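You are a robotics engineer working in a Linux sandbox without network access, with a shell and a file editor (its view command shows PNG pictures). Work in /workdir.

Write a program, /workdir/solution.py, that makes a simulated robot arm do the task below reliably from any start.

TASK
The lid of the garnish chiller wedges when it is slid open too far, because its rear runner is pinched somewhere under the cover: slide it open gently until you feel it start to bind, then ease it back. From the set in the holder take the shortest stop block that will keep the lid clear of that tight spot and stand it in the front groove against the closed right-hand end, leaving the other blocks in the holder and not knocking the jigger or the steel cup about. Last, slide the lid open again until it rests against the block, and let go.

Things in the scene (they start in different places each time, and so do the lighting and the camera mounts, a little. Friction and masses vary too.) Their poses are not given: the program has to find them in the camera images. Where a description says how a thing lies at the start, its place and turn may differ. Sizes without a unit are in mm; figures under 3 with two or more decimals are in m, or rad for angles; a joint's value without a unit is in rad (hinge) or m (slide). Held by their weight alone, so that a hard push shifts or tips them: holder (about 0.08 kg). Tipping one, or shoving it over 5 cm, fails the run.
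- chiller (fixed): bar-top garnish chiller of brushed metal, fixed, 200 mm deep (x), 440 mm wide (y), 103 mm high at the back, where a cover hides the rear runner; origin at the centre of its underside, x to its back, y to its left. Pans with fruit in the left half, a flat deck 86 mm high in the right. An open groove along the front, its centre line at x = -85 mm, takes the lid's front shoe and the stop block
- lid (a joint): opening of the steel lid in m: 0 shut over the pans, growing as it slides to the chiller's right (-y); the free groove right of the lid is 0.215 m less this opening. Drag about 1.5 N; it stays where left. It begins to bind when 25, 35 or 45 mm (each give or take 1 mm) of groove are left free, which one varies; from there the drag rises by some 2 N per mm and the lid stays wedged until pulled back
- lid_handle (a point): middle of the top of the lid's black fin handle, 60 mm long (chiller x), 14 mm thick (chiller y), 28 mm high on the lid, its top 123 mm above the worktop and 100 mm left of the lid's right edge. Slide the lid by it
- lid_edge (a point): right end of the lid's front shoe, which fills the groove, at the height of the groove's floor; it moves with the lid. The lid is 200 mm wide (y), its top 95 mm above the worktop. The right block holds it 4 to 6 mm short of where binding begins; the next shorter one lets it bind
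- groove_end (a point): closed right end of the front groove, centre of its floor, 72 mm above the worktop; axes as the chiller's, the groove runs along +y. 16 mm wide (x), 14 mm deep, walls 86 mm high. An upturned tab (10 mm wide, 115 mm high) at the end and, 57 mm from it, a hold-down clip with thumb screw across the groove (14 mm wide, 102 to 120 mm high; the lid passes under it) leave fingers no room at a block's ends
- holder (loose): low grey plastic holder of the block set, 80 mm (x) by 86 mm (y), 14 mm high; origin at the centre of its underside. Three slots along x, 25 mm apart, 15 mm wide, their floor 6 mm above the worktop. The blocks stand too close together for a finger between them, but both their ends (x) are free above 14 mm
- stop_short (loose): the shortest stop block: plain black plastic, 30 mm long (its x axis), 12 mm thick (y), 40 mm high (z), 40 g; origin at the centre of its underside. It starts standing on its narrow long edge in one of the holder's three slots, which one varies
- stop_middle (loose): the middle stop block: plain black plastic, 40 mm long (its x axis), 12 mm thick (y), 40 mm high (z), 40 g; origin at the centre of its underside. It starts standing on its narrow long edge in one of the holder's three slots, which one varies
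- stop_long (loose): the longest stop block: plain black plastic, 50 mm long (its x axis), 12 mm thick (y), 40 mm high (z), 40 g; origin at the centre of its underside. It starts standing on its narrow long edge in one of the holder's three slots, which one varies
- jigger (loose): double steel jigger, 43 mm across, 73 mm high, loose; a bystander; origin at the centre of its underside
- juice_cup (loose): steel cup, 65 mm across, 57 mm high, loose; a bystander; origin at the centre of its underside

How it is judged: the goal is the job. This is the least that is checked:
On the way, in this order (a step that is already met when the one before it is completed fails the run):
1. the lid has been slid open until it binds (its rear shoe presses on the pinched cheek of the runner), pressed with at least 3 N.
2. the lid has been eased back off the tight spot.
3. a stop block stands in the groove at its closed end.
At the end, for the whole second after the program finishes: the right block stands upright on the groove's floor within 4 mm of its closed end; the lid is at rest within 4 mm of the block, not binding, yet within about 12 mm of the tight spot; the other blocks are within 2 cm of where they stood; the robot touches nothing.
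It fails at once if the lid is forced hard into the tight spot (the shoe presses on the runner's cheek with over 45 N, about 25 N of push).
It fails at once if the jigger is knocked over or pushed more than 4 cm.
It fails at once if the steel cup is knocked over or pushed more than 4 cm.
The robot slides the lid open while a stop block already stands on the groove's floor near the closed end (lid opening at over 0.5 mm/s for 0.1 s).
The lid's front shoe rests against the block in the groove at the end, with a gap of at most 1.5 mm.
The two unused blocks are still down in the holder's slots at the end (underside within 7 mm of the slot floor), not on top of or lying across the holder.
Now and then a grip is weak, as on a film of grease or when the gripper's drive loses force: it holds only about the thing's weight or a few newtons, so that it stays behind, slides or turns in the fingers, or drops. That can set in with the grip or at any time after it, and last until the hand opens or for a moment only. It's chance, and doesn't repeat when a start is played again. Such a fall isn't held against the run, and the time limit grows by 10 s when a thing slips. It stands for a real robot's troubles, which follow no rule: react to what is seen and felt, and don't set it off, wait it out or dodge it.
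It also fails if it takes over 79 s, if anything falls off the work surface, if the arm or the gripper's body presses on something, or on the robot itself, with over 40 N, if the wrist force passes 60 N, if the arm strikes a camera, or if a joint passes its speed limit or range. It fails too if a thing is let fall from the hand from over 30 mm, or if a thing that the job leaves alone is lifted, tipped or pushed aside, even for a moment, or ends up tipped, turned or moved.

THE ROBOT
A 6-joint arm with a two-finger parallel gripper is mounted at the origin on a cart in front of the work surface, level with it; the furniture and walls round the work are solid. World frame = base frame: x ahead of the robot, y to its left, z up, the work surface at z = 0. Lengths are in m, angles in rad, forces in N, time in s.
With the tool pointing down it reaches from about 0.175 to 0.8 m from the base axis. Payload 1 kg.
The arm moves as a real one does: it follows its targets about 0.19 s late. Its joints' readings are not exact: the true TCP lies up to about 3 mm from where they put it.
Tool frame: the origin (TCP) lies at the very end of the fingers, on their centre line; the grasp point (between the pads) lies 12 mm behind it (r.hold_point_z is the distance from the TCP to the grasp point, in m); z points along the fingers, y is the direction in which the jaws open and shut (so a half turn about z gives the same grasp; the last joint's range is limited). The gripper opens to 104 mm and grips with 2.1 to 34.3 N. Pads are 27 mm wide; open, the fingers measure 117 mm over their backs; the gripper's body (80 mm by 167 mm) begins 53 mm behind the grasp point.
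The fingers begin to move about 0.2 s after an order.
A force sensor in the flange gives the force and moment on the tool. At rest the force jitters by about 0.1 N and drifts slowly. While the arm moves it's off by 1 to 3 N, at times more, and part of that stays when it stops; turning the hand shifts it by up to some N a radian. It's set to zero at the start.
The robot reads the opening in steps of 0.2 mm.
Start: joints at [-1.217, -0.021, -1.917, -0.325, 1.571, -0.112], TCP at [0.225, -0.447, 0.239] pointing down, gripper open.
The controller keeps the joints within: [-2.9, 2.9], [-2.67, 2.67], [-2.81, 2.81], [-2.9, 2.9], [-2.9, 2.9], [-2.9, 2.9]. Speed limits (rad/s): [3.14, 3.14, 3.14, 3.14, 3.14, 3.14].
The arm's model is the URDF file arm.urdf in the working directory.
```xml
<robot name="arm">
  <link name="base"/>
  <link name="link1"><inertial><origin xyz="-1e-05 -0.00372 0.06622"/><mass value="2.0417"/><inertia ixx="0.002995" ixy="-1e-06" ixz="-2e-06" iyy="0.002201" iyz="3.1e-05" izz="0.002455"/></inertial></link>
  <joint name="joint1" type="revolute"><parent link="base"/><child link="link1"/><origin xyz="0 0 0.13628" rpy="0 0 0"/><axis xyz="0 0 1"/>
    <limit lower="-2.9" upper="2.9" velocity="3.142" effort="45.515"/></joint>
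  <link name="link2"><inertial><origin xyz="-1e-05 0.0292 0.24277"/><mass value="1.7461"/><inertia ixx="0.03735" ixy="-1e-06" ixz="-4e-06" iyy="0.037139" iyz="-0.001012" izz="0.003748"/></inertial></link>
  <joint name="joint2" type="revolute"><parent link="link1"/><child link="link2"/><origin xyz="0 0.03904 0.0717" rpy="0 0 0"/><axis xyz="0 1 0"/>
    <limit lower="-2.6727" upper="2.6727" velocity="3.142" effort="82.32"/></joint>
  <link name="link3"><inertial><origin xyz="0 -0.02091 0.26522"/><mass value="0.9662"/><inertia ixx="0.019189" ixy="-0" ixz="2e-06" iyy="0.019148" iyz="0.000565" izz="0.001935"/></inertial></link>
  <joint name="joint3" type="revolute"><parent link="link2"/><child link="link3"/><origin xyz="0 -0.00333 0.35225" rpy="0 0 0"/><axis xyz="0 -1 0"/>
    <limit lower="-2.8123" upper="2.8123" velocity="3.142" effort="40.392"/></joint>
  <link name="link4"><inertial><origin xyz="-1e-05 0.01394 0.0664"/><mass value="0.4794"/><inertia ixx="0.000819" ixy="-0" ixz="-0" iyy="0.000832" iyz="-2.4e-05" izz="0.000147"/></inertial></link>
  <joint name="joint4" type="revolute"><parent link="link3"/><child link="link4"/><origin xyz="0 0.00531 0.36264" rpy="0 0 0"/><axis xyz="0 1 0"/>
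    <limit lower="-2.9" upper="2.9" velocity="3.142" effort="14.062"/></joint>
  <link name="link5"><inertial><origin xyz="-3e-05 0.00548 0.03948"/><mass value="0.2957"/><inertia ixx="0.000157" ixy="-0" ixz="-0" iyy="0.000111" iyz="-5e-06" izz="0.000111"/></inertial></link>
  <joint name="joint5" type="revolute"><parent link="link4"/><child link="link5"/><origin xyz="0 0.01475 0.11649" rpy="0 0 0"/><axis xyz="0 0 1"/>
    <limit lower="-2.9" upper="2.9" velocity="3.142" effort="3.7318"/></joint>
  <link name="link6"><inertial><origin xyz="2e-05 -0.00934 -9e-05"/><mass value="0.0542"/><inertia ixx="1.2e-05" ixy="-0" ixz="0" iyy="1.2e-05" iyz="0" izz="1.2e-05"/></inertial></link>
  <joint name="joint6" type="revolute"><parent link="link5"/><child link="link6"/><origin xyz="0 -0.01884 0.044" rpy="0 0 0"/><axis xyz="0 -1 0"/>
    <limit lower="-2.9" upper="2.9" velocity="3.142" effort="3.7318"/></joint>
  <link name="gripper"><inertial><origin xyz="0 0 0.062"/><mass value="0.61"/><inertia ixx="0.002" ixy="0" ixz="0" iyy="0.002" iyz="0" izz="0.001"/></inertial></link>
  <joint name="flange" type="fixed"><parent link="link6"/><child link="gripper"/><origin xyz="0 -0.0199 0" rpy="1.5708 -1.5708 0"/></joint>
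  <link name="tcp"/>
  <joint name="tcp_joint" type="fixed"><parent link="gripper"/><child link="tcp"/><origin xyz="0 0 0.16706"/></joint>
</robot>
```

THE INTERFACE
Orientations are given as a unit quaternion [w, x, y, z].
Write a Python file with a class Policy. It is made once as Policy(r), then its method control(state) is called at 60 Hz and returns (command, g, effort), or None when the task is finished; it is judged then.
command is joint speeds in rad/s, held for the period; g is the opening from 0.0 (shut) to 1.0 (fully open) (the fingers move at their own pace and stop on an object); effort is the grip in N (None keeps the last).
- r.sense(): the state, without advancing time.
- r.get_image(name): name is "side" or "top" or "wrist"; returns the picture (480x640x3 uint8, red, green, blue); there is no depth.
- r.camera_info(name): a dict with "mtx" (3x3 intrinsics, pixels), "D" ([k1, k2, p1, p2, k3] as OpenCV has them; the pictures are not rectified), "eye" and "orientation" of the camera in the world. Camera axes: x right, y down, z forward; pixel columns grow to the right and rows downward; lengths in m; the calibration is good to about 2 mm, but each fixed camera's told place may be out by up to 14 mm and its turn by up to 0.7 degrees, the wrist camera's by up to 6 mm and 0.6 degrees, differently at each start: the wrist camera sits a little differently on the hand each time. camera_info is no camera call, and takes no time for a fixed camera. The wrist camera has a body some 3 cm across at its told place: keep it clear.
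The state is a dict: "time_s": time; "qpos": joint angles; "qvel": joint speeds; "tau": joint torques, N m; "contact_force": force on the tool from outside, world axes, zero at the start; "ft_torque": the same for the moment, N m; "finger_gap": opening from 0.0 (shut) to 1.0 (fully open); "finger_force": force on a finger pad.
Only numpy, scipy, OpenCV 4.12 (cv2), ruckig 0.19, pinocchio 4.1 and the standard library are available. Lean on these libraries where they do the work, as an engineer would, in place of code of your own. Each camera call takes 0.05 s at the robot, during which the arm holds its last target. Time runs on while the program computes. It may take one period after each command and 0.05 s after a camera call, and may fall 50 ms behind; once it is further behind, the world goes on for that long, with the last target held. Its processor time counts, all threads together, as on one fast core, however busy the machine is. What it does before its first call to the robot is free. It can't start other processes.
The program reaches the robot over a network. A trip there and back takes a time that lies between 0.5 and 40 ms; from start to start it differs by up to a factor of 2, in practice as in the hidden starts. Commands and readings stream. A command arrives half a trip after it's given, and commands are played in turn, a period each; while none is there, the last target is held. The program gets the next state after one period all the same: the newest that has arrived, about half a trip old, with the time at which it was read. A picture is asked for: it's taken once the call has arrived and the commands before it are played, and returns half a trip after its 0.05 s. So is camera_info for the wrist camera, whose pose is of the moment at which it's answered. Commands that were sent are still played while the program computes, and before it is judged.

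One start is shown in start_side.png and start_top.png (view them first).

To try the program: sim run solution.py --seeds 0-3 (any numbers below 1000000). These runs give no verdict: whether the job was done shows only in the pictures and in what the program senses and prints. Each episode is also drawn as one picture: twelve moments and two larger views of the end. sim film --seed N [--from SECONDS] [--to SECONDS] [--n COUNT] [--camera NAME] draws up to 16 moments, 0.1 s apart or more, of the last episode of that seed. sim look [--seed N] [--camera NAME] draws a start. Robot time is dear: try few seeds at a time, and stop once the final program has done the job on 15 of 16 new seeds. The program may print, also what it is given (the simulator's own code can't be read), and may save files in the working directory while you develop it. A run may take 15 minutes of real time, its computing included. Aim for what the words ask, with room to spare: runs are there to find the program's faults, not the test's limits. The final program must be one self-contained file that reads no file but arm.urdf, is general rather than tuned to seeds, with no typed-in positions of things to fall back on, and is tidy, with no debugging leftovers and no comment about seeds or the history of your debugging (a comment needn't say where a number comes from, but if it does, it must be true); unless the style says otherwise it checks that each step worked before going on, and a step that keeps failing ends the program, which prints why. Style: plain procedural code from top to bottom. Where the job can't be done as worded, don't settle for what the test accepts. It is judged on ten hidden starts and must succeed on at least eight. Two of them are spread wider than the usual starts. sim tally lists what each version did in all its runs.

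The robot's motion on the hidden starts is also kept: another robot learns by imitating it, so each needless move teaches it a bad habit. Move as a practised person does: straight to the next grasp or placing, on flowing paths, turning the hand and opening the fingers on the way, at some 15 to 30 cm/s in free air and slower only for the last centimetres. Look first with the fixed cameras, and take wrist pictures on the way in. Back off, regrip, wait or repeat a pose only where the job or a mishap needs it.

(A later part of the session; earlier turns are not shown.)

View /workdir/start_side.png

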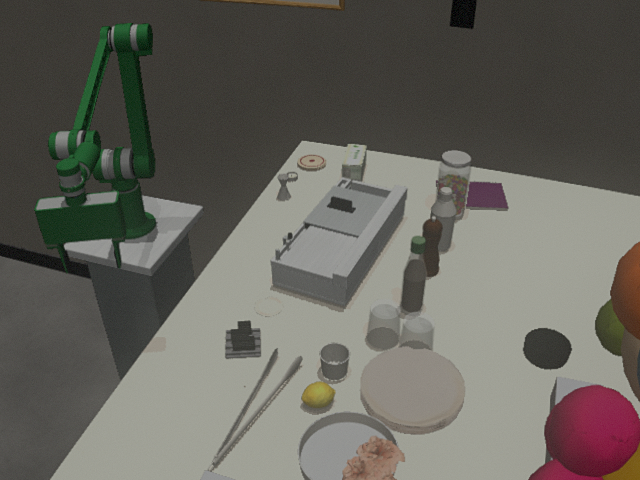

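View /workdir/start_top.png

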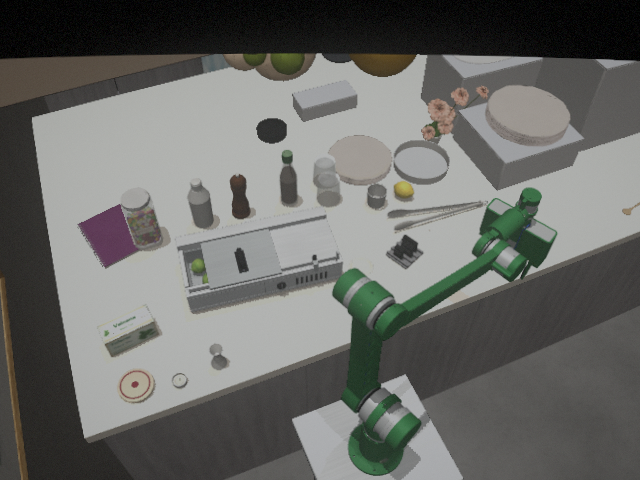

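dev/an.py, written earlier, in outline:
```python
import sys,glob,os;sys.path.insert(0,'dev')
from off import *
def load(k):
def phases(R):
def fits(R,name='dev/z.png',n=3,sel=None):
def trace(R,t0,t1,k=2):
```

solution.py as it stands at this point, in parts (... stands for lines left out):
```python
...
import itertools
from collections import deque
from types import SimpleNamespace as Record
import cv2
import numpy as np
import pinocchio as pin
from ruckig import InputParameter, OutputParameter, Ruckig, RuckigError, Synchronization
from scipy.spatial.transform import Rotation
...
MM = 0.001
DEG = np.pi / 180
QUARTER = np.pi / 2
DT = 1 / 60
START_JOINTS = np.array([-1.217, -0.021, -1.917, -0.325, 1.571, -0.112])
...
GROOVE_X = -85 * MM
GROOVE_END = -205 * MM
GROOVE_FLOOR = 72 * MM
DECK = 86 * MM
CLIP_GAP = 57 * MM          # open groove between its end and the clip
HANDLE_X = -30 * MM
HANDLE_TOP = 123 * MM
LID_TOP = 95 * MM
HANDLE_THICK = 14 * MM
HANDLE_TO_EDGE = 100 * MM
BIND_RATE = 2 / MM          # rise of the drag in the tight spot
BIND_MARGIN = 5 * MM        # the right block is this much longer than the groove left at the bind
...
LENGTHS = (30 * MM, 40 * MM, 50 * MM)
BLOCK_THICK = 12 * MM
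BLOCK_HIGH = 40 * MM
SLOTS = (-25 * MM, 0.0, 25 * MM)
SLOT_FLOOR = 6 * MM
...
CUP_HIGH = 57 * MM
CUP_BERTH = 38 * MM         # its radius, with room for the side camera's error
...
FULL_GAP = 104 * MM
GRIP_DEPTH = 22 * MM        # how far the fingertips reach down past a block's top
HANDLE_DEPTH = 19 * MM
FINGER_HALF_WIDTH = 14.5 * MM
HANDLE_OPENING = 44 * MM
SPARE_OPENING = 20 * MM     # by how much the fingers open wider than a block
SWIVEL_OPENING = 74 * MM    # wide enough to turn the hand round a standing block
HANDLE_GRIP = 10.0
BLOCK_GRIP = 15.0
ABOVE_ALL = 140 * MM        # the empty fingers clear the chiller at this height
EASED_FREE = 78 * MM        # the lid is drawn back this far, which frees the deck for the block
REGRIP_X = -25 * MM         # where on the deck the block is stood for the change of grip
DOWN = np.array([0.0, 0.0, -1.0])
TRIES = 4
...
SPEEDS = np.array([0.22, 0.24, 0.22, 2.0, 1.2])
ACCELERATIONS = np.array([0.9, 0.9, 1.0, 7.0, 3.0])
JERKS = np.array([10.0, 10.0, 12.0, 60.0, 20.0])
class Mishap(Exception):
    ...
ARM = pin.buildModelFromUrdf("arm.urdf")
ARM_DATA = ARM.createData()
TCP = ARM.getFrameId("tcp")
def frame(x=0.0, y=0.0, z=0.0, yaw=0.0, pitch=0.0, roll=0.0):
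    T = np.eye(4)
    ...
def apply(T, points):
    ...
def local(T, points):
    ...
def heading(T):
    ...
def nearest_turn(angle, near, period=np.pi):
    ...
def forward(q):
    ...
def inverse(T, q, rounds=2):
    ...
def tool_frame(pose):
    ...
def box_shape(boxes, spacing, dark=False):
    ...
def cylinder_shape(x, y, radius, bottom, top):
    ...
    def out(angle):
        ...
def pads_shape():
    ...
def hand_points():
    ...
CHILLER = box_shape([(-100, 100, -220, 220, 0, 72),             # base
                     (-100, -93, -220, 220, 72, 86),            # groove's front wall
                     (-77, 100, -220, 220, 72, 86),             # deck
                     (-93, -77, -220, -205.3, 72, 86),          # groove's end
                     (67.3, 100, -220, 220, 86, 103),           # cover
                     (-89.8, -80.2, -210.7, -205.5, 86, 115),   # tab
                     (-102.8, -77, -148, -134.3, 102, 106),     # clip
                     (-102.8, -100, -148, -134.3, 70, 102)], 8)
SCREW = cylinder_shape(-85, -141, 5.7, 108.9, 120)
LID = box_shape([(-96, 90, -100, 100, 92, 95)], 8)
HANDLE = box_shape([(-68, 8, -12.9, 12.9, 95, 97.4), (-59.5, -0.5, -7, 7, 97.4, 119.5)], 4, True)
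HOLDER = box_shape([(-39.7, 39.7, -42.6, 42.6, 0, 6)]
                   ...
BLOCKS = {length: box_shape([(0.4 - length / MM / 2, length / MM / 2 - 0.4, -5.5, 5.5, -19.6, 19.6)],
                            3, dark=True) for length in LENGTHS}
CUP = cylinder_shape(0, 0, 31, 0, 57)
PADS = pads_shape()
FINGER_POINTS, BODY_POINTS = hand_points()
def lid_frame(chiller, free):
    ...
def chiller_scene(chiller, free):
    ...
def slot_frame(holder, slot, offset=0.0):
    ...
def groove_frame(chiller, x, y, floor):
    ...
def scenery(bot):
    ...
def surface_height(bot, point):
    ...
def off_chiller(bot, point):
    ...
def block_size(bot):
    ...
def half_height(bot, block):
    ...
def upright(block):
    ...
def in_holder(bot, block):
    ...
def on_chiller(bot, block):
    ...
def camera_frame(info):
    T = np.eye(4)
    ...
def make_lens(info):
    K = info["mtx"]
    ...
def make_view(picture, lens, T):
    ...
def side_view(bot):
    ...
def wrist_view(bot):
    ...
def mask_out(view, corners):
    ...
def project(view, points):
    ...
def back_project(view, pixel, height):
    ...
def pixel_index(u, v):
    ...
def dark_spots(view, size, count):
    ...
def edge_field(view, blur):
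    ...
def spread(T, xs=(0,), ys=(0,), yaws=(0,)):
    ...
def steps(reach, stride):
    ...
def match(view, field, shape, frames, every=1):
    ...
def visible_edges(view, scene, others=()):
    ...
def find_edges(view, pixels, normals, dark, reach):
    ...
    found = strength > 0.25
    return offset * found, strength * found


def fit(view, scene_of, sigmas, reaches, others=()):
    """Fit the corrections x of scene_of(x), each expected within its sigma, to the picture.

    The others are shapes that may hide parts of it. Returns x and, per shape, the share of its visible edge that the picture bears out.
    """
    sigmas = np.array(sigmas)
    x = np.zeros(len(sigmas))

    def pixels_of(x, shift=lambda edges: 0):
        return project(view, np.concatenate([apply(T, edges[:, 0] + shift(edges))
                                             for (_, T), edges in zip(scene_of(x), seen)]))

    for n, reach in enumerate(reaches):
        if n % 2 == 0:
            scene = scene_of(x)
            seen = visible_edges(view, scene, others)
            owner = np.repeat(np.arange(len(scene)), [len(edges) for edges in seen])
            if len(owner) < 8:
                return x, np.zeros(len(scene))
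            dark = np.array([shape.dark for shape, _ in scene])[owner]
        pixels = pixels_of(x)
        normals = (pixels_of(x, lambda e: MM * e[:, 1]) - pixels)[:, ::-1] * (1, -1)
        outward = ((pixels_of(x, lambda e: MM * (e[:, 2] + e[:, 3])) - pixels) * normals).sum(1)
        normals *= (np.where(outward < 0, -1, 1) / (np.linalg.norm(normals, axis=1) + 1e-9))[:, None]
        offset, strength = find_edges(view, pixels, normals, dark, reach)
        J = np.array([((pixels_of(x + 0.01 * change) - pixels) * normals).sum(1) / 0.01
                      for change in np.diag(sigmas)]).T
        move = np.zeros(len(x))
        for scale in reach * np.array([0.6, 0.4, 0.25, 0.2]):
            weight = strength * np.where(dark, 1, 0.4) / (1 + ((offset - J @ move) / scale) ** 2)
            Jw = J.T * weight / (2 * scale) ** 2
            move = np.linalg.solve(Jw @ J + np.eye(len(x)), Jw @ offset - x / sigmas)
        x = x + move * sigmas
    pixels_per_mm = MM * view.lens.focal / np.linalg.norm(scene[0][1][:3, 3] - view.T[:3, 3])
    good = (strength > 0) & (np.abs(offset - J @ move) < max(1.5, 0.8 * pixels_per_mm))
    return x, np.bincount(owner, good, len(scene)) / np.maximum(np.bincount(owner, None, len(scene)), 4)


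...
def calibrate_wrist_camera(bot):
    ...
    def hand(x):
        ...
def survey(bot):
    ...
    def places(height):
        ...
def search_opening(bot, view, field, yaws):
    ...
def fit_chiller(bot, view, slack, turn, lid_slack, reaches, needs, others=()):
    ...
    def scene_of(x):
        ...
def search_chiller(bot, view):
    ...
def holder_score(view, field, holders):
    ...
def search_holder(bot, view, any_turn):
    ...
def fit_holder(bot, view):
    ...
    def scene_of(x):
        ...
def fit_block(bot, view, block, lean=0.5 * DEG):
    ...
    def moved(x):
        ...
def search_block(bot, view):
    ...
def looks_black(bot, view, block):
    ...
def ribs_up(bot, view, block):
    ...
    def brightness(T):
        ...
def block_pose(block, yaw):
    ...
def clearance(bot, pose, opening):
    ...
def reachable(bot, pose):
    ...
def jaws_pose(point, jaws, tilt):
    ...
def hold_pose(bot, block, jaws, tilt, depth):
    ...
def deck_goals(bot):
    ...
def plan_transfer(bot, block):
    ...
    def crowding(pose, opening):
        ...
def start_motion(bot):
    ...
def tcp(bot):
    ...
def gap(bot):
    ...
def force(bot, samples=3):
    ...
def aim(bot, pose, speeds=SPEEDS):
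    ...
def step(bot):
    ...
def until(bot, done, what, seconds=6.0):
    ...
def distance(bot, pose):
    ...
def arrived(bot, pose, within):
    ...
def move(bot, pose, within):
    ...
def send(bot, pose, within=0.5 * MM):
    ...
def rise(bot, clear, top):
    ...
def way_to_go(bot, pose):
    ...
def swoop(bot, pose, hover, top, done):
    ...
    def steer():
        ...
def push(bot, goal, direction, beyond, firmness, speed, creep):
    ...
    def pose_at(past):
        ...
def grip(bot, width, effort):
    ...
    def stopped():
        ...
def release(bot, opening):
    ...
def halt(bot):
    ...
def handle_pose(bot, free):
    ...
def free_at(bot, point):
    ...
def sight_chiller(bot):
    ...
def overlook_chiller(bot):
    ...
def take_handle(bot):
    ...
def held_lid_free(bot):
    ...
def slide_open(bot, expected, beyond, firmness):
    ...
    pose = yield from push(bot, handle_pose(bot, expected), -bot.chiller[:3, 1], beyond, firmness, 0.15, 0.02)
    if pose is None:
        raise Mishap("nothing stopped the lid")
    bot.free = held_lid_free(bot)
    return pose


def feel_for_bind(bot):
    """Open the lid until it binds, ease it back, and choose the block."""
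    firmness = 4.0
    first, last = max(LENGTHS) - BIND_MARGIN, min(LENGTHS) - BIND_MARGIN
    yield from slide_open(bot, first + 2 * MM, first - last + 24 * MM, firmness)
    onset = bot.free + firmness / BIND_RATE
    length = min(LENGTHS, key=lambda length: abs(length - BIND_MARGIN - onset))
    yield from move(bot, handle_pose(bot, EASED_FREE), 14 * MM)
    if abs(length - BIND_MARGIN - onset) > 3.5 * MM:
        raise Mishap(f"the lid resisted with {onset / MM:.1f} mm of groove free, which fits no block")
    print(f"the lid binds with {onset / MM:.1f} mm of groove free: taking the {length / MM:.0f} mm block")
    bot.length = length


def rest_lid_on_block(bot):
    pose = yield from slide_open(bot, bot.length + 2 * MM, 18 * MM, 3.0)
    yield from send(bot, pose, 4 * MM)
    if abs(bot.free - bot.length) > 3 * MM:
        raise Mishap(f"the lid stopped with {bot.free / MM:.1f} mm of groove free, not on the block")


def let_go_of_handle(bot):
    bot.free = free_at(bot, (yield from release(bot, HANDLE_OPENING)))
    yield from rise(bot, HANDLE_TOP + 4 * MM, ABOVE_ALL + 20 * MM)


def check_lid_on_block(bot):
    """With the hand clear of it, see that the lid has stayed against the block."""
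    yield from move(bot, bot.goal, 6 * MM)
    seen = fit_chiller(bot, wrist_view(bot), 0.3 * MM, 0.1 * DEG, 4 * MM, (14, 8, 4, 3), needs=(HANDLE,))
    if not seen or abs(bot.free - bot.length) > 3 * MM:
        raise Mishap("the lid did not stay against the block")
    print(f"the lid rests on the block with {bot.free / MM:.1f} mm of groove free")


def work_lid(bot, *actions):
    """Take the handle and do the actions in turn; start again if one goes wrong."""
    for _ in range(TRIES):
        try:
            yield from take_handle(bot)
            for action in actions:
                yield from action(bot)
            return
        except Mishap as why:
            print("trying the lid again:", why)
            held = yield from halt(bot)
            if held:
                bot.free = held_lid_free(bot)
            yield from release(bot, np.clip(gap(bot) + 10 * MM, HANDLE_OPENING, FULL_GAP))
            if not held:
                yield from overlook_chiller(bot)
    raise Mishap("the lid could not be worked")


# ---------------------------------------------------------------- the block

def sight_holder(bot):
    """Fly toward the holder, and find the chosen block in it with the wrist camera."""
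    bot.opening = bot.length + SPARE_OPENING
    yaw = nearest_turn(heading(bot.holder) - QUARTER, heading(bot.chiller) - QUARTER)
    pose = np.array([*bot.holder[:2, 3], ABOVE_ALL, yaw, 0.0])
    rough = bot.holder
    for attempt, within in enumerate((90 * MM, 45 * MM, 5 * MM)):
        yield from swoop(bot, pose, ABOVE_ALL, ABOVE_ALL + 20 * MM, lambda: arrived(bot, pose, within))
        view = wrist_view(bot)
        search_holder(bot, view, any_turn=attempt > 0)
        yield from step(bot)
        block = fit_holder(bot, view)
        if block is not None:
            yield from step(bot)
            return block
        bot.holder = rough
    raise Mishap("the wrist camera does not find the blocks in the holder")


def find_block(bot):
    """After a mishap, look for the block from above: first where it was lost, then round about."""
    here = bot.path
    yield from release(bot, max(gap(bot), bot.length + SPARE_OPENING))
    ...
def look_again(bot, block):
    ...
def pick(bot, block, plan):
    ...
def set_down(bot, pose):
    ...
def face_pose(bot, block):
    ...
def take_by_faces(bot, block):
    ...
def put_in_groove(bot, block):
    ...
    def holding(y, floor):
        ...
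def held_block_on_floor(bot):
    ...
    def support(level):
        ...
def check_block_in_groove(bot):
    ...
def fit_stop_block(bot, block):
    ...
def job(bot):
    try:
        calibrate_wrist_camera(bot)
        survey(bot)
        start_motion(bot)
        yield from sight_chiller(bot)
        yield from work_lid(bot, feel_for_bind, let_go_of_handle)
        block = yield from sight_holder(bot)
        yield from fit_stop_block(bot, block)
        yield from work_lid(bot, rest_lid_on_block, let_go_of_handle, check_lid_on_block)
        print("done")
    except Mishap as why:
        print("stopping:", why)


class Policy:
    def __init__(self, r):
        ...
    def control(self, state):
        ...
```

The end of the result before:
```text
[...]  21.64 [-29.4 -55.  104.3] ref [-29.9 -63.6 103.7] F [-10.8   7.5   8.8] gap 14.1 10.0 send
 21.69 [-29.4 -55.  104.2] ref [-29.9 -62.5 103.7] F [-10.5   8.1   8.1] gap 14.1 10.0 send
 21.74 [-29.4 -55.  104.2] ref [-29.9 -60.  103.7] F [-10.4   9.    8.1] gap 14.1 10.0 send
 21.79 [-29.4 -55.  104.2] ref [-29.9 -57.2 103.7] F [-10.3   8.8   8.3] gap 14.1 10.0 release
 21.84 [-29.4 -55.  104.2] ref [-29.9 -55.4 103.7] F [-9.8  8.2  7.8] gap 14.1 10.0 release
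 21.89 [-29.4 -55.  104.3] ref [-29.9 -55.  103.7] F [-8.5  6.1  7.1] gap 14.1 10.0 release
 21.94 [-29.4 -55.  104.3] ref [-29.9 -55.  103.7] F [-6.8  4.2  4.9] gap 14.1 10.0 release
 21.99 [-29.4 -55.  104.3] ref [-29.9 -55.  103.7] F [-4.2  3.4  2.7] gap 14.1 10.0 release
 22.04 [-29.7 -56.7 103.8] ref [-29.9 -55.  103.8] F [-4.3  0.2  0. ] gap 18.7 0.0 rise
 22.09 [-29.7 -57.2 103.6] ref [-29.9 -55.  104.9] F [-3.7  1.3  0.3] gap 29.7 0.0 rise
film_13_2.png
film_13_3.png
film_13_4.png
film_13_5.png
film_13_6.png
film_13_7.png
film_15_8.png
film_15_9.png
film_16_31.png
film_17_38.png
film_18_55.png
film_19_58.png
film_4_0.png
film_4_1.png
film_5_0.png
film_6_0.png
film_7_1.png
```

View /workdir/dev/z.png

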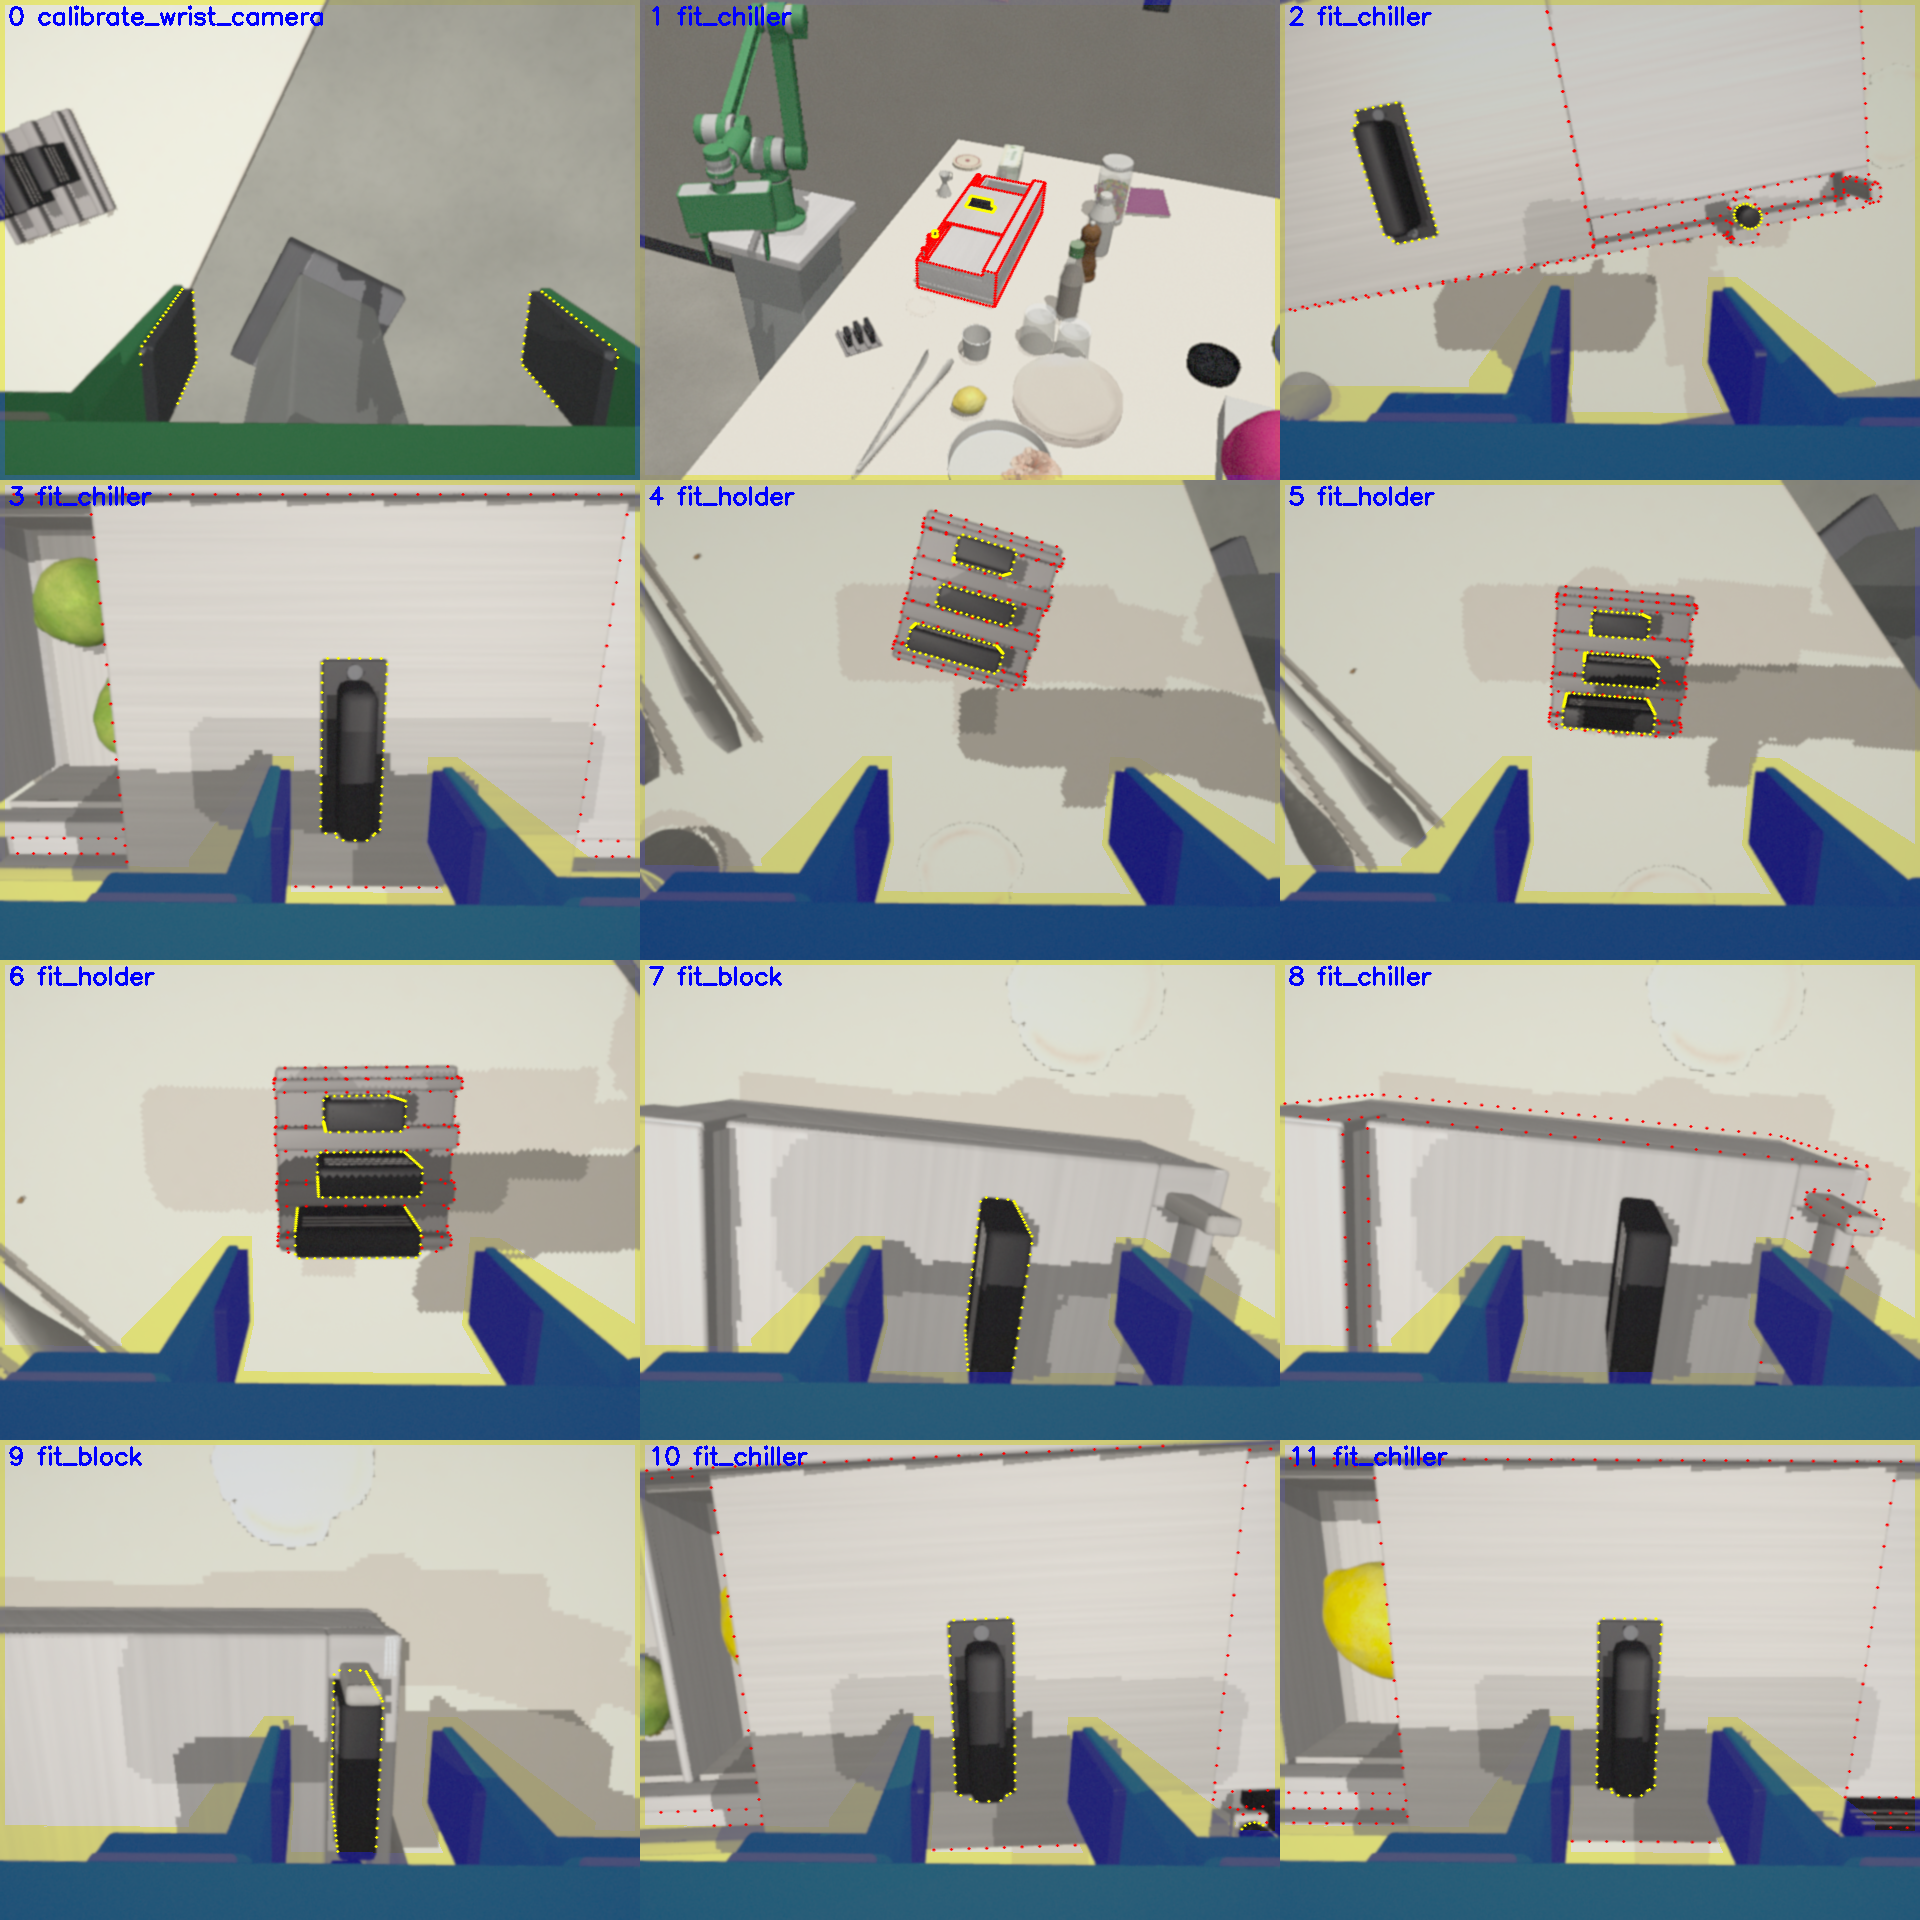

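```bash
cd /workdir && export OMP_NUM_THREADS=1 OPENBLAS_NUM_THREADS=1; cat dev/rec.py; cat > dev/bind.py <<'E'
import sys;sys.path.insert(0,'dev')
from an import *
import pinocchio as pin
fs=sorted(glob.glob('dev/d/r_*.pkl'),key=os.path.getmtime)
for f in fs[-int(sys.argv[1]):]:
    R=pickle.load(open(f,'rb'));C=R['bot']['chiller']
    print(f, 'len',R['bot'].get('length'))
    for ft in R['fits']:
        if ft['who']=='fit_chiller' and R['pics'][ft['pic']][0]!='side':
            cam,im,a,b=R['pics'][ft['pic']]
            v=(S.forward(a['qpos']+a['qvel']*1e-3)[:3,3]-S.forward(a['qpos'])[:3,3])*1e6
            ch=ft['scene'][0][1];lid=ft['scene'][2][1]
            print('   t %.2f'%a['time_s'],'v',(v@C[:3,:3]).round(0),'dt %.3f'%(b['time_s']-a['time_s']),'chiller',(S.local(C,ch[:3,3])*1000).round(1),'yaw %.2f'%np.degrees(S.heading(ch)-S.heading(C)),'free %.1f'%(S.local(ch,lid[:3,3])[1]*1000+105),ft['sup'].round(2))
E
python3 dev/bind.py 13
```

```text
# development wrapper: runs solution.py, records states, pictures and fits
import sys,time,pickle,os,inspect,numpy as np
sys.path.insert(0,'/workdir');sys.dont_write_bytecode=True
import solution as S
REC=dict(log=[],pics=[],fits=[],ev=[])
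class Proxy:
    def __init__(s,r):s.r=r
    def sense(s):return s.r.sense()
    def camera_info(s,n):
        c=s.r.camera_info(n);REC[n]=c;return c
    def get_image(s,n):
        a=s.r.sense();im=s.r.get_image(n);REC['pics'].append((n,im,a,s.r.sense()));return im
fit0=S.fit
def fit(view,scene_of,sig,reaches,others=()):
    t=time.process_time();x,sup=fit0(view,scene_of,sig,reaches,others)
    REC['fits'].append(dict(pic=len(REC['pics'])-1,T=view.T,clear=view.clear.copy(),others=list(others),scene=scene_of(x),x=x,sup=sup,who=sys._getframe(1).f_code.co_name,ms=1000*(time.process_time()-t)))
    return x,sup
S.fit=fit
def where(g):
    n=[]
    while g is not None and hasattr(g,'gi_code'): n.append(g.gi_code.co_name);g=g.gi_yieldfrom
    return '/'.join(x for x in n[1:] if x not in('step','until','attempt'))
class Policy(S.Policy):
    def __init__(s,r):
        for k in('log','pics','fits','ev'):REC[k]=[]
        super().__init__(Proxy(r))
    def hook(s,st,c):return c
    def control(s,st):
        t=time.process_time()
        try:c=super().control(st)
        except Exception:
            import traceback;traceback.print_exc(file=sys.stdout);c=None
        b=s.bot
        if c is not None:
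            REC['log'].append(dict(st=st,ref=b.path.copy(),q=b.q,g=c[1],held=b.held,eff=b.effort,w=where(s.job),ms=1000*(time.process_time()-t)));c=s.hook(st,c)
        else:
            REC['bot']={k:v for k,v in vars(b).items() if k in('chiller','free','holder','mount','length')}
            w=[l['st']['time_s'] for l in REC['log'] if l['held'] and l['st']['finger_force']<.6*l['eff']]
            if w:print('weak/lost from %.2f to %.2f (%d ticks)'%(w[0],w[-1],len(w)),[l['w'] for l in REC['log'] if l['st']['time_s']==w[0]][:1])
            print('min supports',[(f['who'][4:9],round(float(f['sup'][0 if f['who'] not in('fit_holder',) else 1+f['sup'][1:].argmin()]),2)) for f in REC['fits']][:14])
            name='r_%d'%int(abs(REC['side']['eye'][0]*1e6));print('rec',name)
            pickle.dump(REC,open('/workdir/dev/d/%s.pkl'%name,'wb'))
        return c
dev/d/r_999608.pkl len 0.05
   t 2.54 v [200. 216.   3.] dt 0.058 chiller [-0.  -0.6  0.1] yaw -0.13 free 173.2 [0.91 1.   0.96 1.  ]
   t 3.35 v [  15.   10. -171.] dt 0.058 chiller [-0.1 -0.4  0.2] yaw -0.08 free 173.2 [0.84 0.   0.96 0.94]
   t 14.44 v [-0.  0.  0.] dt 0.058 chiller [ 0.4  0.3 -0.2] yaw 0.03 free 73.5 [0.61 0.   1.   0.  ]
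   t 19.71 v [ 37.  42. -59.] dt 0.058 chiller [0. 0. 0.] yaw 0.00 free 73.5 [0.86 0.7  0.98 0.92]
dev/d/r_988256.pkl len 0.05
   t 2.27 v [125. 274.   1.] dt 0.067 chiller [0.7 1.6 0.3] yaw 0.19 free 152.4 [0.71 1.   0.76 1.  ]
   t 3.10 v [  22.   11. -128.] dt 0.058 chiller [ 0.  -0.6  0.3] yaw 0.06 free 152.3 [0.8  0.   0.93 0.94]
   t 13.62 v [-0. -0. -0.] dt 0.067 chiller [ 0.3  0.1 -0.1] yaw -0.00 free 72.9 [0.68 0.   0.1  0.  ]
   t 18.70 v [ 20.  42. -75.] dt 0.058 chiller [0. 0. 0.] yaw 0.00 free 72.9 [0.73 1.   0.96 0.94]
dev/d/r_981238.pkl len 0.04
   t 2.74 v [148. 244.   4.] dt 0.067 chiller [1.  1.4 0.3] yaw -0.02 free 189.0 [0.85 1.   0.87 1.  ]
   t 3.56 v [  -2.   18. -216.] dt 0.058 chiller [-0.3 -1.1  1.1] yaw -0.14 free 188.8 [0.79 0.   1.   0.96]
   t 15.43 v [ 0. -0.  0.] dt 0.058 chiller [ 0.2 -0.1  0.5] yaw -0.07 free 75.6 [0.58 0.   0.81 0.  ]
   t 20.94 v [ 32.  44. -79.] dt 0.067 chiller [0. 0. 0.] yaw 0.00 free 75.6 [0.86 0.71 0.98 0.96]
dev/d/r_1006901.pkl len 0.05
   t 2.58 v [130. 271.   1.] dt 0.067 chiller [1.3 1.7 0.2] yaw -0.09 free 153.6 [0.88 0.83 0.97 0.68]
   t 3.41 v [  11.   16. -136.] dt 0.058 chiller [-0.   1.2  0.7] yaw -0.25 free 153.6 [0.93 0.   0.28 0.35]
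   t 14.43 v [0. 0. 0.] dt 0.058 chiller [-0.1 -0.2  0.3] yaw -0.17 free 77.3 [0.68 0.   0.67 0.  ]
   t 19.54 v [ 18.  50. -77.] dt 0.067 chiller [0. 0. 0.] yaw 0.00 free 77.5 [0.8  0.73 0.91 0.94]
dev/d/r_1006163.pkl len 0.03
   t 2.64 v [138. 261.   1.] dt 0.058 chiller [-0.  -0.9  0.1] yaw -0.04 free 191.2 [0.89 1.   0.85 1.  ]
   t 3.47 v [  26.    5. -130.] dt 0.067 chiller [-0.3 -0.3 -1. ] yaw -0.01 free 191.2 [0.64 0.   0.98 0.94]
   t 16.69 v [ 0.  0. -0.] dt 0.058 chiller [ 0.3  0.3 -0.3] yaw 0.10 free 68.9 [0.75 0.   0.14 0.  ]
   t 21.88 v [  -5.    5. -155.] dt 0.058 chiller [0.4 0.4 0.2] yaw 0.11 free 69.3 [0.82 0.   1.   0.  ]
   t 27.52 v [ 25.  45. -80.] dt 0.058 chiller [0. 0. 0.] yaw 0.00 free 69.2 [0.84 0.75 0.84 0.94]
dev/d/r_981644.pkl len 0.03
   t 2.80 v [117. 262.  -0.] dt 0.067 chiller [ 0.5  2.  -0.5] yaw 0.15 free 174.3 [0.89 1.   0.64 1.  ]
   t 3.63 v [  23.    7. -130.] dt 0.058 chiller [ 0.2 -0.3  0.2] yaw 0.06 free 174.2 [0.73 0.   0.92 0.94]
   t 15.92 v [-0.  0.  0.] dt 0.058 chiller [ 0.1  0.8 -0.5] yaw 0.10 free 74.5 [0.66 0.   0.75 0.  ]
   t 21.43 v [ 16.  42. -87.] dt 0.058 chiller [0. 0. 0.] yaw 0.00 free 74.5 [0.87 0.88 0.98 0.94]
dev/d/r_981368.pkl len 0.05
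   t 2.71 v [115. 255.   1.] dt 0.058 chiller [-0.1 -1.4 -1.1] yaw -0.33 free 127.1 [0.8  1.   0.94 0.98]
   t 3.53 v [   5.   19. -137.] dt 0.067 chiller [-0.1 -1.8 -0.3] yaw -0.21 free 127.1 [0.92 0.   0.98 0.94]
   t 15.56 v [-1. -0. -0.] dt 0.058 chiller [ 0.3 -0.1  0.2] yaw -0.10 free 70.8 [0.57 0.   1.   0.  ]
   t 20.77 v [ 18.  47. -77.] dt 0.067 chiller [0. 0. 0.] yaw 0.00 free 70.8 [0.87 0.71 0.96 0.94]
dev/d/r_999091.pkl len 0.03
   t 2.83 v [181. 219.   1.] dt 0.067 chiller [ 2.1  4.1 -0.7] yaw 0.24 free 145.4 [0.7  0.78 0.53 0.82]
   t 3.60 v [   9.   10. -217.] dt 0.058 chiller [-0.2  1.2 -0.5] yaw 0.02 free 145.4 [0.94 0.   1.   0.94]
   t 24.48 v [  3.  -3. -64.] dt 0.067 chiller [ 2.   1.2 -0.6] yaw -0.53 free 77.8 [0.68 0.38 0.42 0.71]
   t 31.64 v [   1.   -0. -138.] dt 0.058 chiller [ 1.2  1.3 -0.3] yaw -0.42 free 77.4 [0.68 0.   0.5  0.  ]
   t 37.33 v [ 28.  49. -88.] dt 0.058 chiller [-0.1  0.  -0.1] yaw 0.01 free 77.4 [0.86 0.12 0.83 0.94]
   t 40.39 v [-2.  8. 44.] dt 0.058 chiller [0. 0. 0.] yaw 0.00 free 31.7 [0.79 0.   0.94 0.96]
dev/d/r_1008079.pkl len 0.03
   t 2.44 v [195. 217.   3.] dt 0.058 chiller [ 0.5  0.9 -0.9] yaw -0.18 free 135.6 [0.72 1.   0.51 0.92]
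   t 3.22 v [  -6.   20. -216.] dt 0.058 chiller [-0.3 -0.4  0.1] yaw -0.15 free 135.6 [0.79 0.   0.89 0.94]
   t 27.92 v [  -3.    1. -157.] dt 0.067 chiller [ 0.4  1.7 -0.9] yaw -0.11 free 74.3 [0.63 0.   0.5  0.  ]
   t 33.77 v [ 37.  41. -76.] dt 0.067 chiller [ 0.2 -0.  -0.3] yaw 0.09 free 74.2 [0.71 0.   1.   0.94]
   t 36.68 v [-1.  6. 42.] dt 0.058 chiller [0. 0. 0.] yaw 0.00 free 31.2 [0.68 0.   0.94 0.92]
dev/d/r_968932.pkl len 0.05
   t 2.62 v [137. 241.   1.] dt 0.058 chiller [-0.3 -1.7 -1.5] yaw -0.25 free 149.3 [0.92 0.9  0.67 1.  ]
   t 3.38 v [   6.   18. -216.] dt 0.058 chiller [-0.2 -2.   0.8] yaw -0.14 free 149.3 [1.   0.   0.96 0.92]
   t 14.66 v [-0. -1. -0.] dt 0.058 chiller [ 0.3 -1.   0.4] yaw -0.11 free 77.0 [0.34 0.   0.   0.  ]
   t 19.69 v [ 26.  49. -82.] dt 0.067 chiller [ 0.1 -0.  -0.3] yaw 0.02 free 74.3 [0.88 0.5  0.71 0.94]
   t 22.71 v [-3.  7. 47.] dt 0.067 chiller [0. 0. 0.] yaw 0.00 free 49.9 [0.91 0.   0.96 0.96]
dev/d/r_978148.pkl len 0.03
   t 2.63 v [138. 232.   1.] dt 0.058 chiller [ 0.1 -0.4  0.3] yaw -0.06 free 129.3 [0.9  1.   0.85 0.98]
   t 3.39 v [ -20.   -9. -210.] dt 0.050 chiller [-0.4  0.1  0. ] yaw -0.00 free 129.3 [0.94 0.   0.98 0.94]
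   t 14.90 v [ 0. -0.  0.] dt 0.058 chiller [ 0.1  0.3 -0.1] yaw 0.11 free 70.6 [0.6 0.  1.  0. ]
   t 20.31 v [ 40.  46. -70.] dt 0.058 chiller [-0.2 -0.   0. ] yaw -0.02 free 70.4 [0.88 0.6  0.98 0.92]
   t 23.20 v [-0.  6. 44.] dt 0.050 chiller [0. 0. 0.] yaw 0.00 free 29.7 [0.79 0.   1.   0.94]
dev/d/r_1010228.pkl len 0.04
   t 2.81 v [152. 253.   1.] dt 0.058 chiller [-0.2 -1.3  0.4] yaw -0.18 free 160.4 [0.92 1.   0.65 1.  ]
   t 3.60 v [   2.    1. -155.] dt 0.058 chiller [ 0.1 -0.9  0.7] yaw -0.13 free 160.4 [0.95 0.   0.87 0.94]
   t 14.74 v [ 0. -0. -0.] dt 0.067 chiller [ 0.5 -0.2  0.3] yaw -0.16 free 76.6 [0.68 0.   0.   0.  ]
   t 19.68 v [ 20.  56. -87.] dt 0.067 chiller [ 0.1  0.  -0.3] yaw 0.08 free 75.4 [0.81 0.88 1.   0.94]
   t 22.83 v [-4.  9. 46.] dt 0.058 chiller [0. 0. 0.] yaw 0.00 free 39.1 [0.78 0.   0.93 0.94]
dev/d/r_1004660.pkl len 0.04
   t 2.70 v [155. 256.   0.] dt 0.058 chiller [-0.1 -1.  -0.2] yaw -0.05 free 136.0 [0.84 1.   0.98 0.98]
   t 3.48 v [ -35.   14. -172.] dt 0.050 chiller [ 0.1 -0.6 -0.1] yaw 0.03 free 136.0 [0.86 0.   0.91 0.92]
   t 14.57 v [ 0. -0.  0.] dt 0.058 chiller [-0.2  0.4 -0.3] yaw 0.09 free 70.8 [0.71 0.   0.   0.  ]
   t 19.79 v [ 22.  55. -81.] dt 0.058 chiller [-0. -0.  0.] yaw 0.00 free 69.4 [0.81 1.   0.93 0.92]
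   t 22.83 v [-4.  7. 47.] dt 0.050 chiller [0. 0. 0.] yaw 0.00 free 39.7 [0.74 0.   0.91 0.96]
```

```bash
cd /workdir && export OMP_NUM_THREADS=1 OPENBLAS_NUM_THREADS=1; cat > dev/bind2.py <<'E'
import sys;sys.path.insert(0,'dev')
from an import *
fs=sorted(glob.glob('dev/d/r_*.pkl'),key=os.path.getmtime)
for f in fs[-int(sys.argv[1]):]:
    R=pickle.load(open(f,'rb'));C=R['bot']['chiller'];L=R['bot']['length']*1000
    fr=lambda l:S.local(C,S.forward(l['st']['qpos'])[:3,3])[1]*1000+105
    a=[l for l in R['log'] if 'feel_for_bind' in l['w']];p=[l for l in a if l['w'].endswith('push')]
    b=[l for l in R['log'] if 'rest_lid' in l['w'] and l['w'].endswith('push')]
    Fy=lambda l:l['st']['contact_force']@C[:3,1]
    base=np.median([Fy(l) for l in p[-45:-20]])
    print(f,L,'trigger %.1f'%(fr(p[-1])-L+5),'deepest %.1f'%(min(map(fr,a))-L+5),'block touch %.1f'%(fr(b[-1])-L),'base %.1f peak %.1f'%(base,max(map(Fy,a))))
E
python3 dev/bind2.py 13
```

View /workdir/pics/film_18_55.png

```text
dev/d/r_999608.pkl 50.0 trigger -2.7 deepest -3.7 block touch -0.4 base 9.1 peak 15.6
dev/d/r_988256.pkl 50.0 trigger -3.1 deepest -4.1 block touch -0.7 base 0.9 peak 7.3
dev/d/r_981238.pkl 40.0 trigger -3.5 deepest -4.5 block touch -0.6 base 2.4 peak 9.3
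dev/d/r_1006901.pkl 50.0 trigger -3.4 deepest -4.5 block touch -1.2 base 4.2 peak 10.5
dev/d/r_1006163.pkl 30.0 trigger -2.8 deepest -3.7 block touch -0.4 base -1.0 peak 5.0
dev/d/r_981644.pkl 30.0 trigger -2.9 deepest -3.8 block touch 0.0 base 3.3 peak 9.6
dev/d/r_981368.pkl 50.0 trigger -3.4 deepest -4.5 block touch -0.7 base 0.9 peak 7.6
dev/d/r_999091.pkl 30.0 trigger -0.1 deepest -1.1 block touch 1.6 base 6.5 peak 12.6
dev/d/r_1008079.pkl 30.0 trigger -0.7 deepest -1.6 block touch 1.1 base 1.1 peak 7.1
dev/d/r_968932.pkl 50.0 trigger -1.3 deepest -2.4 block touch -0.0 base 2.2 peak 8.4
dev/d/r_978148.pkl 30.0 trigger -1.8 deepest -2.9 block touch -0.4 base 2.8 peak 9.2
dev/d/r_1010228.pkl 40.0 trigger -2.8 deepest -3.8 block touch -0.9 base 5.0 peak 11.3
dev/d/r_1004660.pkl 40.0 trigger -1.4 deepest -2.3 block touch -0.4 base 8.2 peak 14.2
```

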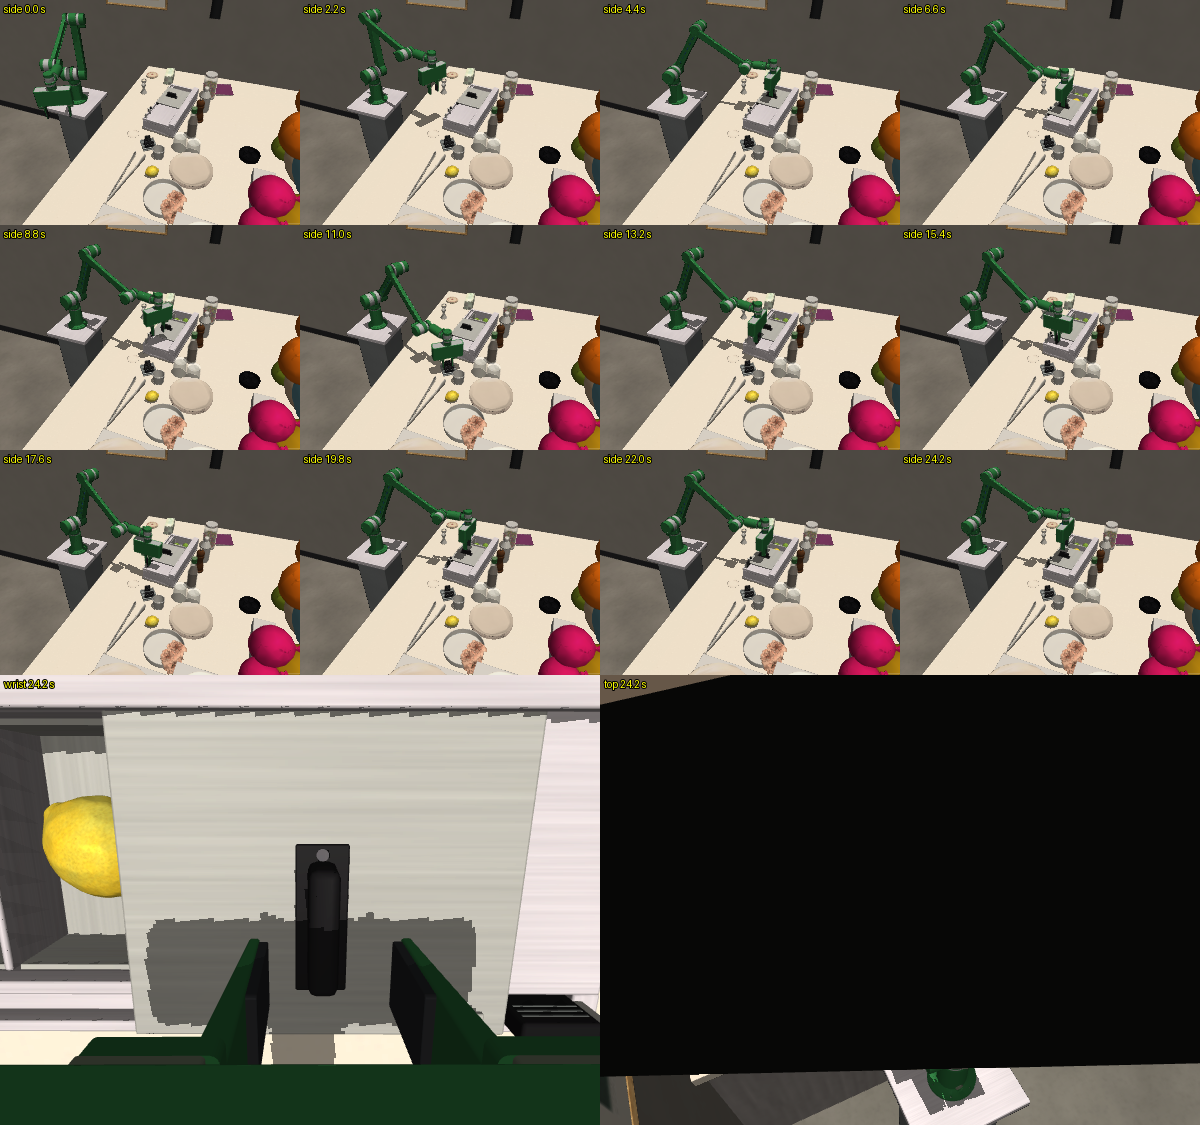

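```bash
cd /workdir && python3 - <<'E'
s=open('solution.py').read()
a=s.index("def feel_for_bind");b=s.index("# ---------------------------------------------------------------- the block")
new='''def let_go_of_handle(bot):
    bot.free = free_at(bot, (yield from release(bot, HANDLE_OPENING)))
    yield from rise(bot, HANDLE_TOP + 4 * MM, ABOVE_ALL + 20 * MM)


def feel_for_bind(bot):
    """Open the lid until it binds, ease it back, let go, and choose the block."""
    firmness = 4.0
    first, last = max(LENGTHS) - BIND_MARGIN, min(LENGTHS) - BIND_MARGIN
    yield from slide_open(bot, first + 2 * MM, first - last + 24 * MM, firmness)
    onset = bot.free + firmness / BIND_RATE
    yield from move(bot, handle_pose(bot, EASED_FREE), 14 * MM)
    yield from let_go_of_handle(bot)
    length = min(LENGTHS, key=lambda length: abs(length - BIND_MARGIN - onset))
    if abs(length - BIND_MARGIN - onset) > 3.5 * MM:
        raise Mishap(f"the lid resisted with {onset / MM:.1f} mm of groove free, which fits no block")
    print(f"the lid binds with {onset / MM:.1f} mm of groove free: taking the {length / MM:.0f} mm block")
    bot.length = length


def rest_lid_on_block(bot):
    """Open the lid until it touches the block, let go, and see that it has stayed there."""
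    pose = yield from slide_open(bot, bot.length + 2 * MM, 18 * MM, 3.0)
    yield from send(bot, pose, 4 * MM)
    if abs(bot.free - bot.length) > 3 * MM:
        raise Mishap(f"the lid stopped with {bot.free / MM:.1f} mm of groove free, not on the block")
    yield from let_go_of_handle(bot)
    yield from move(bot, bot.goal, 6 * MM)
    seen = fit_chiller(bot, wrist_view(bot), 0.3 * MM, 0.1 * DEG, 4 * MM, (14, 8, 4, 3), needs=(HANDLE,))
    if not seen or abs(bot.free - bot.length) > 3 * MM:
        raise Mishap("the lid did not stay against the block")
    print(f"the lid rests on the block with {bot.free / MM:.1f} mm of groove free")


def work_lid(bot, action):
    """Take the handle and do the action; start again if that goes wrong."""
    for _ in range(TRIES):
        try:
            yield from take_handle(bot)
            yield from action(bot)
            return
        except Mishap as why:
            print("trying the lid again:", why)
            held = yield from halt(bot)
            if held:
                bot.free = held_lid_free(bot)
            yield from release(bot, np.clip(gap(bot) + 10 * MM, HANDLE_OPENING, FULL_GAP))
            if not held:
                yield from overlook_chiller(bot)
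    raise Mishap("the lid could not be worked")


'''
s=s[:a]+new+s[b:]
s=s.replace("work_lid(bot, feel_for_bind, let_go_of_handle)","work_lid(bot, feel_for_bind)").replace("work_lid(bot, rest_lid_on_block, let_go_of_handle, check_lid_on_block)","work_lid(bot, rest_lid_on_block)")
s=s.replace("""    The others are shapes that may hide parts of it. Returns x and, per shape, the share of its visible edge that the picture bears out.
""","""    The others are shapes that may hide parts of it.
    Returns x and, per shape, the share of its visible edge that the picture bears out.
""")
open('solution.py','w').write(s)
E
cat dev/drop.py dev/dropplan.txt; awk 'length>110' solution.py
```

```text
# development only: fakes a dropped block by opening the fingers a little at a random moment
import sys,os,numpy as np;sys.path.insert(0,'/workdir/dev');sys.dont_write_bytecode=True
import rec
PLAN=eval(open('/workdir/dev/dropplan.txt').read())
class Policy(rec.Policy):
    t0=None;n=0;was=None
    def hook(s,st,c):
        b=s.bot
        if s.t0 is None:
            k=int(open('/workdir/dev/dropn.txt').read()) if not hasattr(s,'k') else s.k
            if not hasattr(s,'k'):
                k=int(abs(rec.REC['side']['eye'][1]*1e6))%len(PLAN);s.k=k
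            if b.held and not s.was:
                s.n+=1
                if s.n==PLAN[s.k][0]:s.t0=st['time_s']+PLAN[s.k][1];s.w=b.held;print('fake drop',PLAN[s.k],'at %.2f'%s.t0)
            s.was=b.held
        if s.t0 is not None and s.t0<=st['time_s']<s.t0+(PLAN[s.k][2] if len(PLAN[s.k])>2 else .35):
            return c[0],(s.w+.0015)/.104,c[2]
        return c
[(2,1.0)]
```

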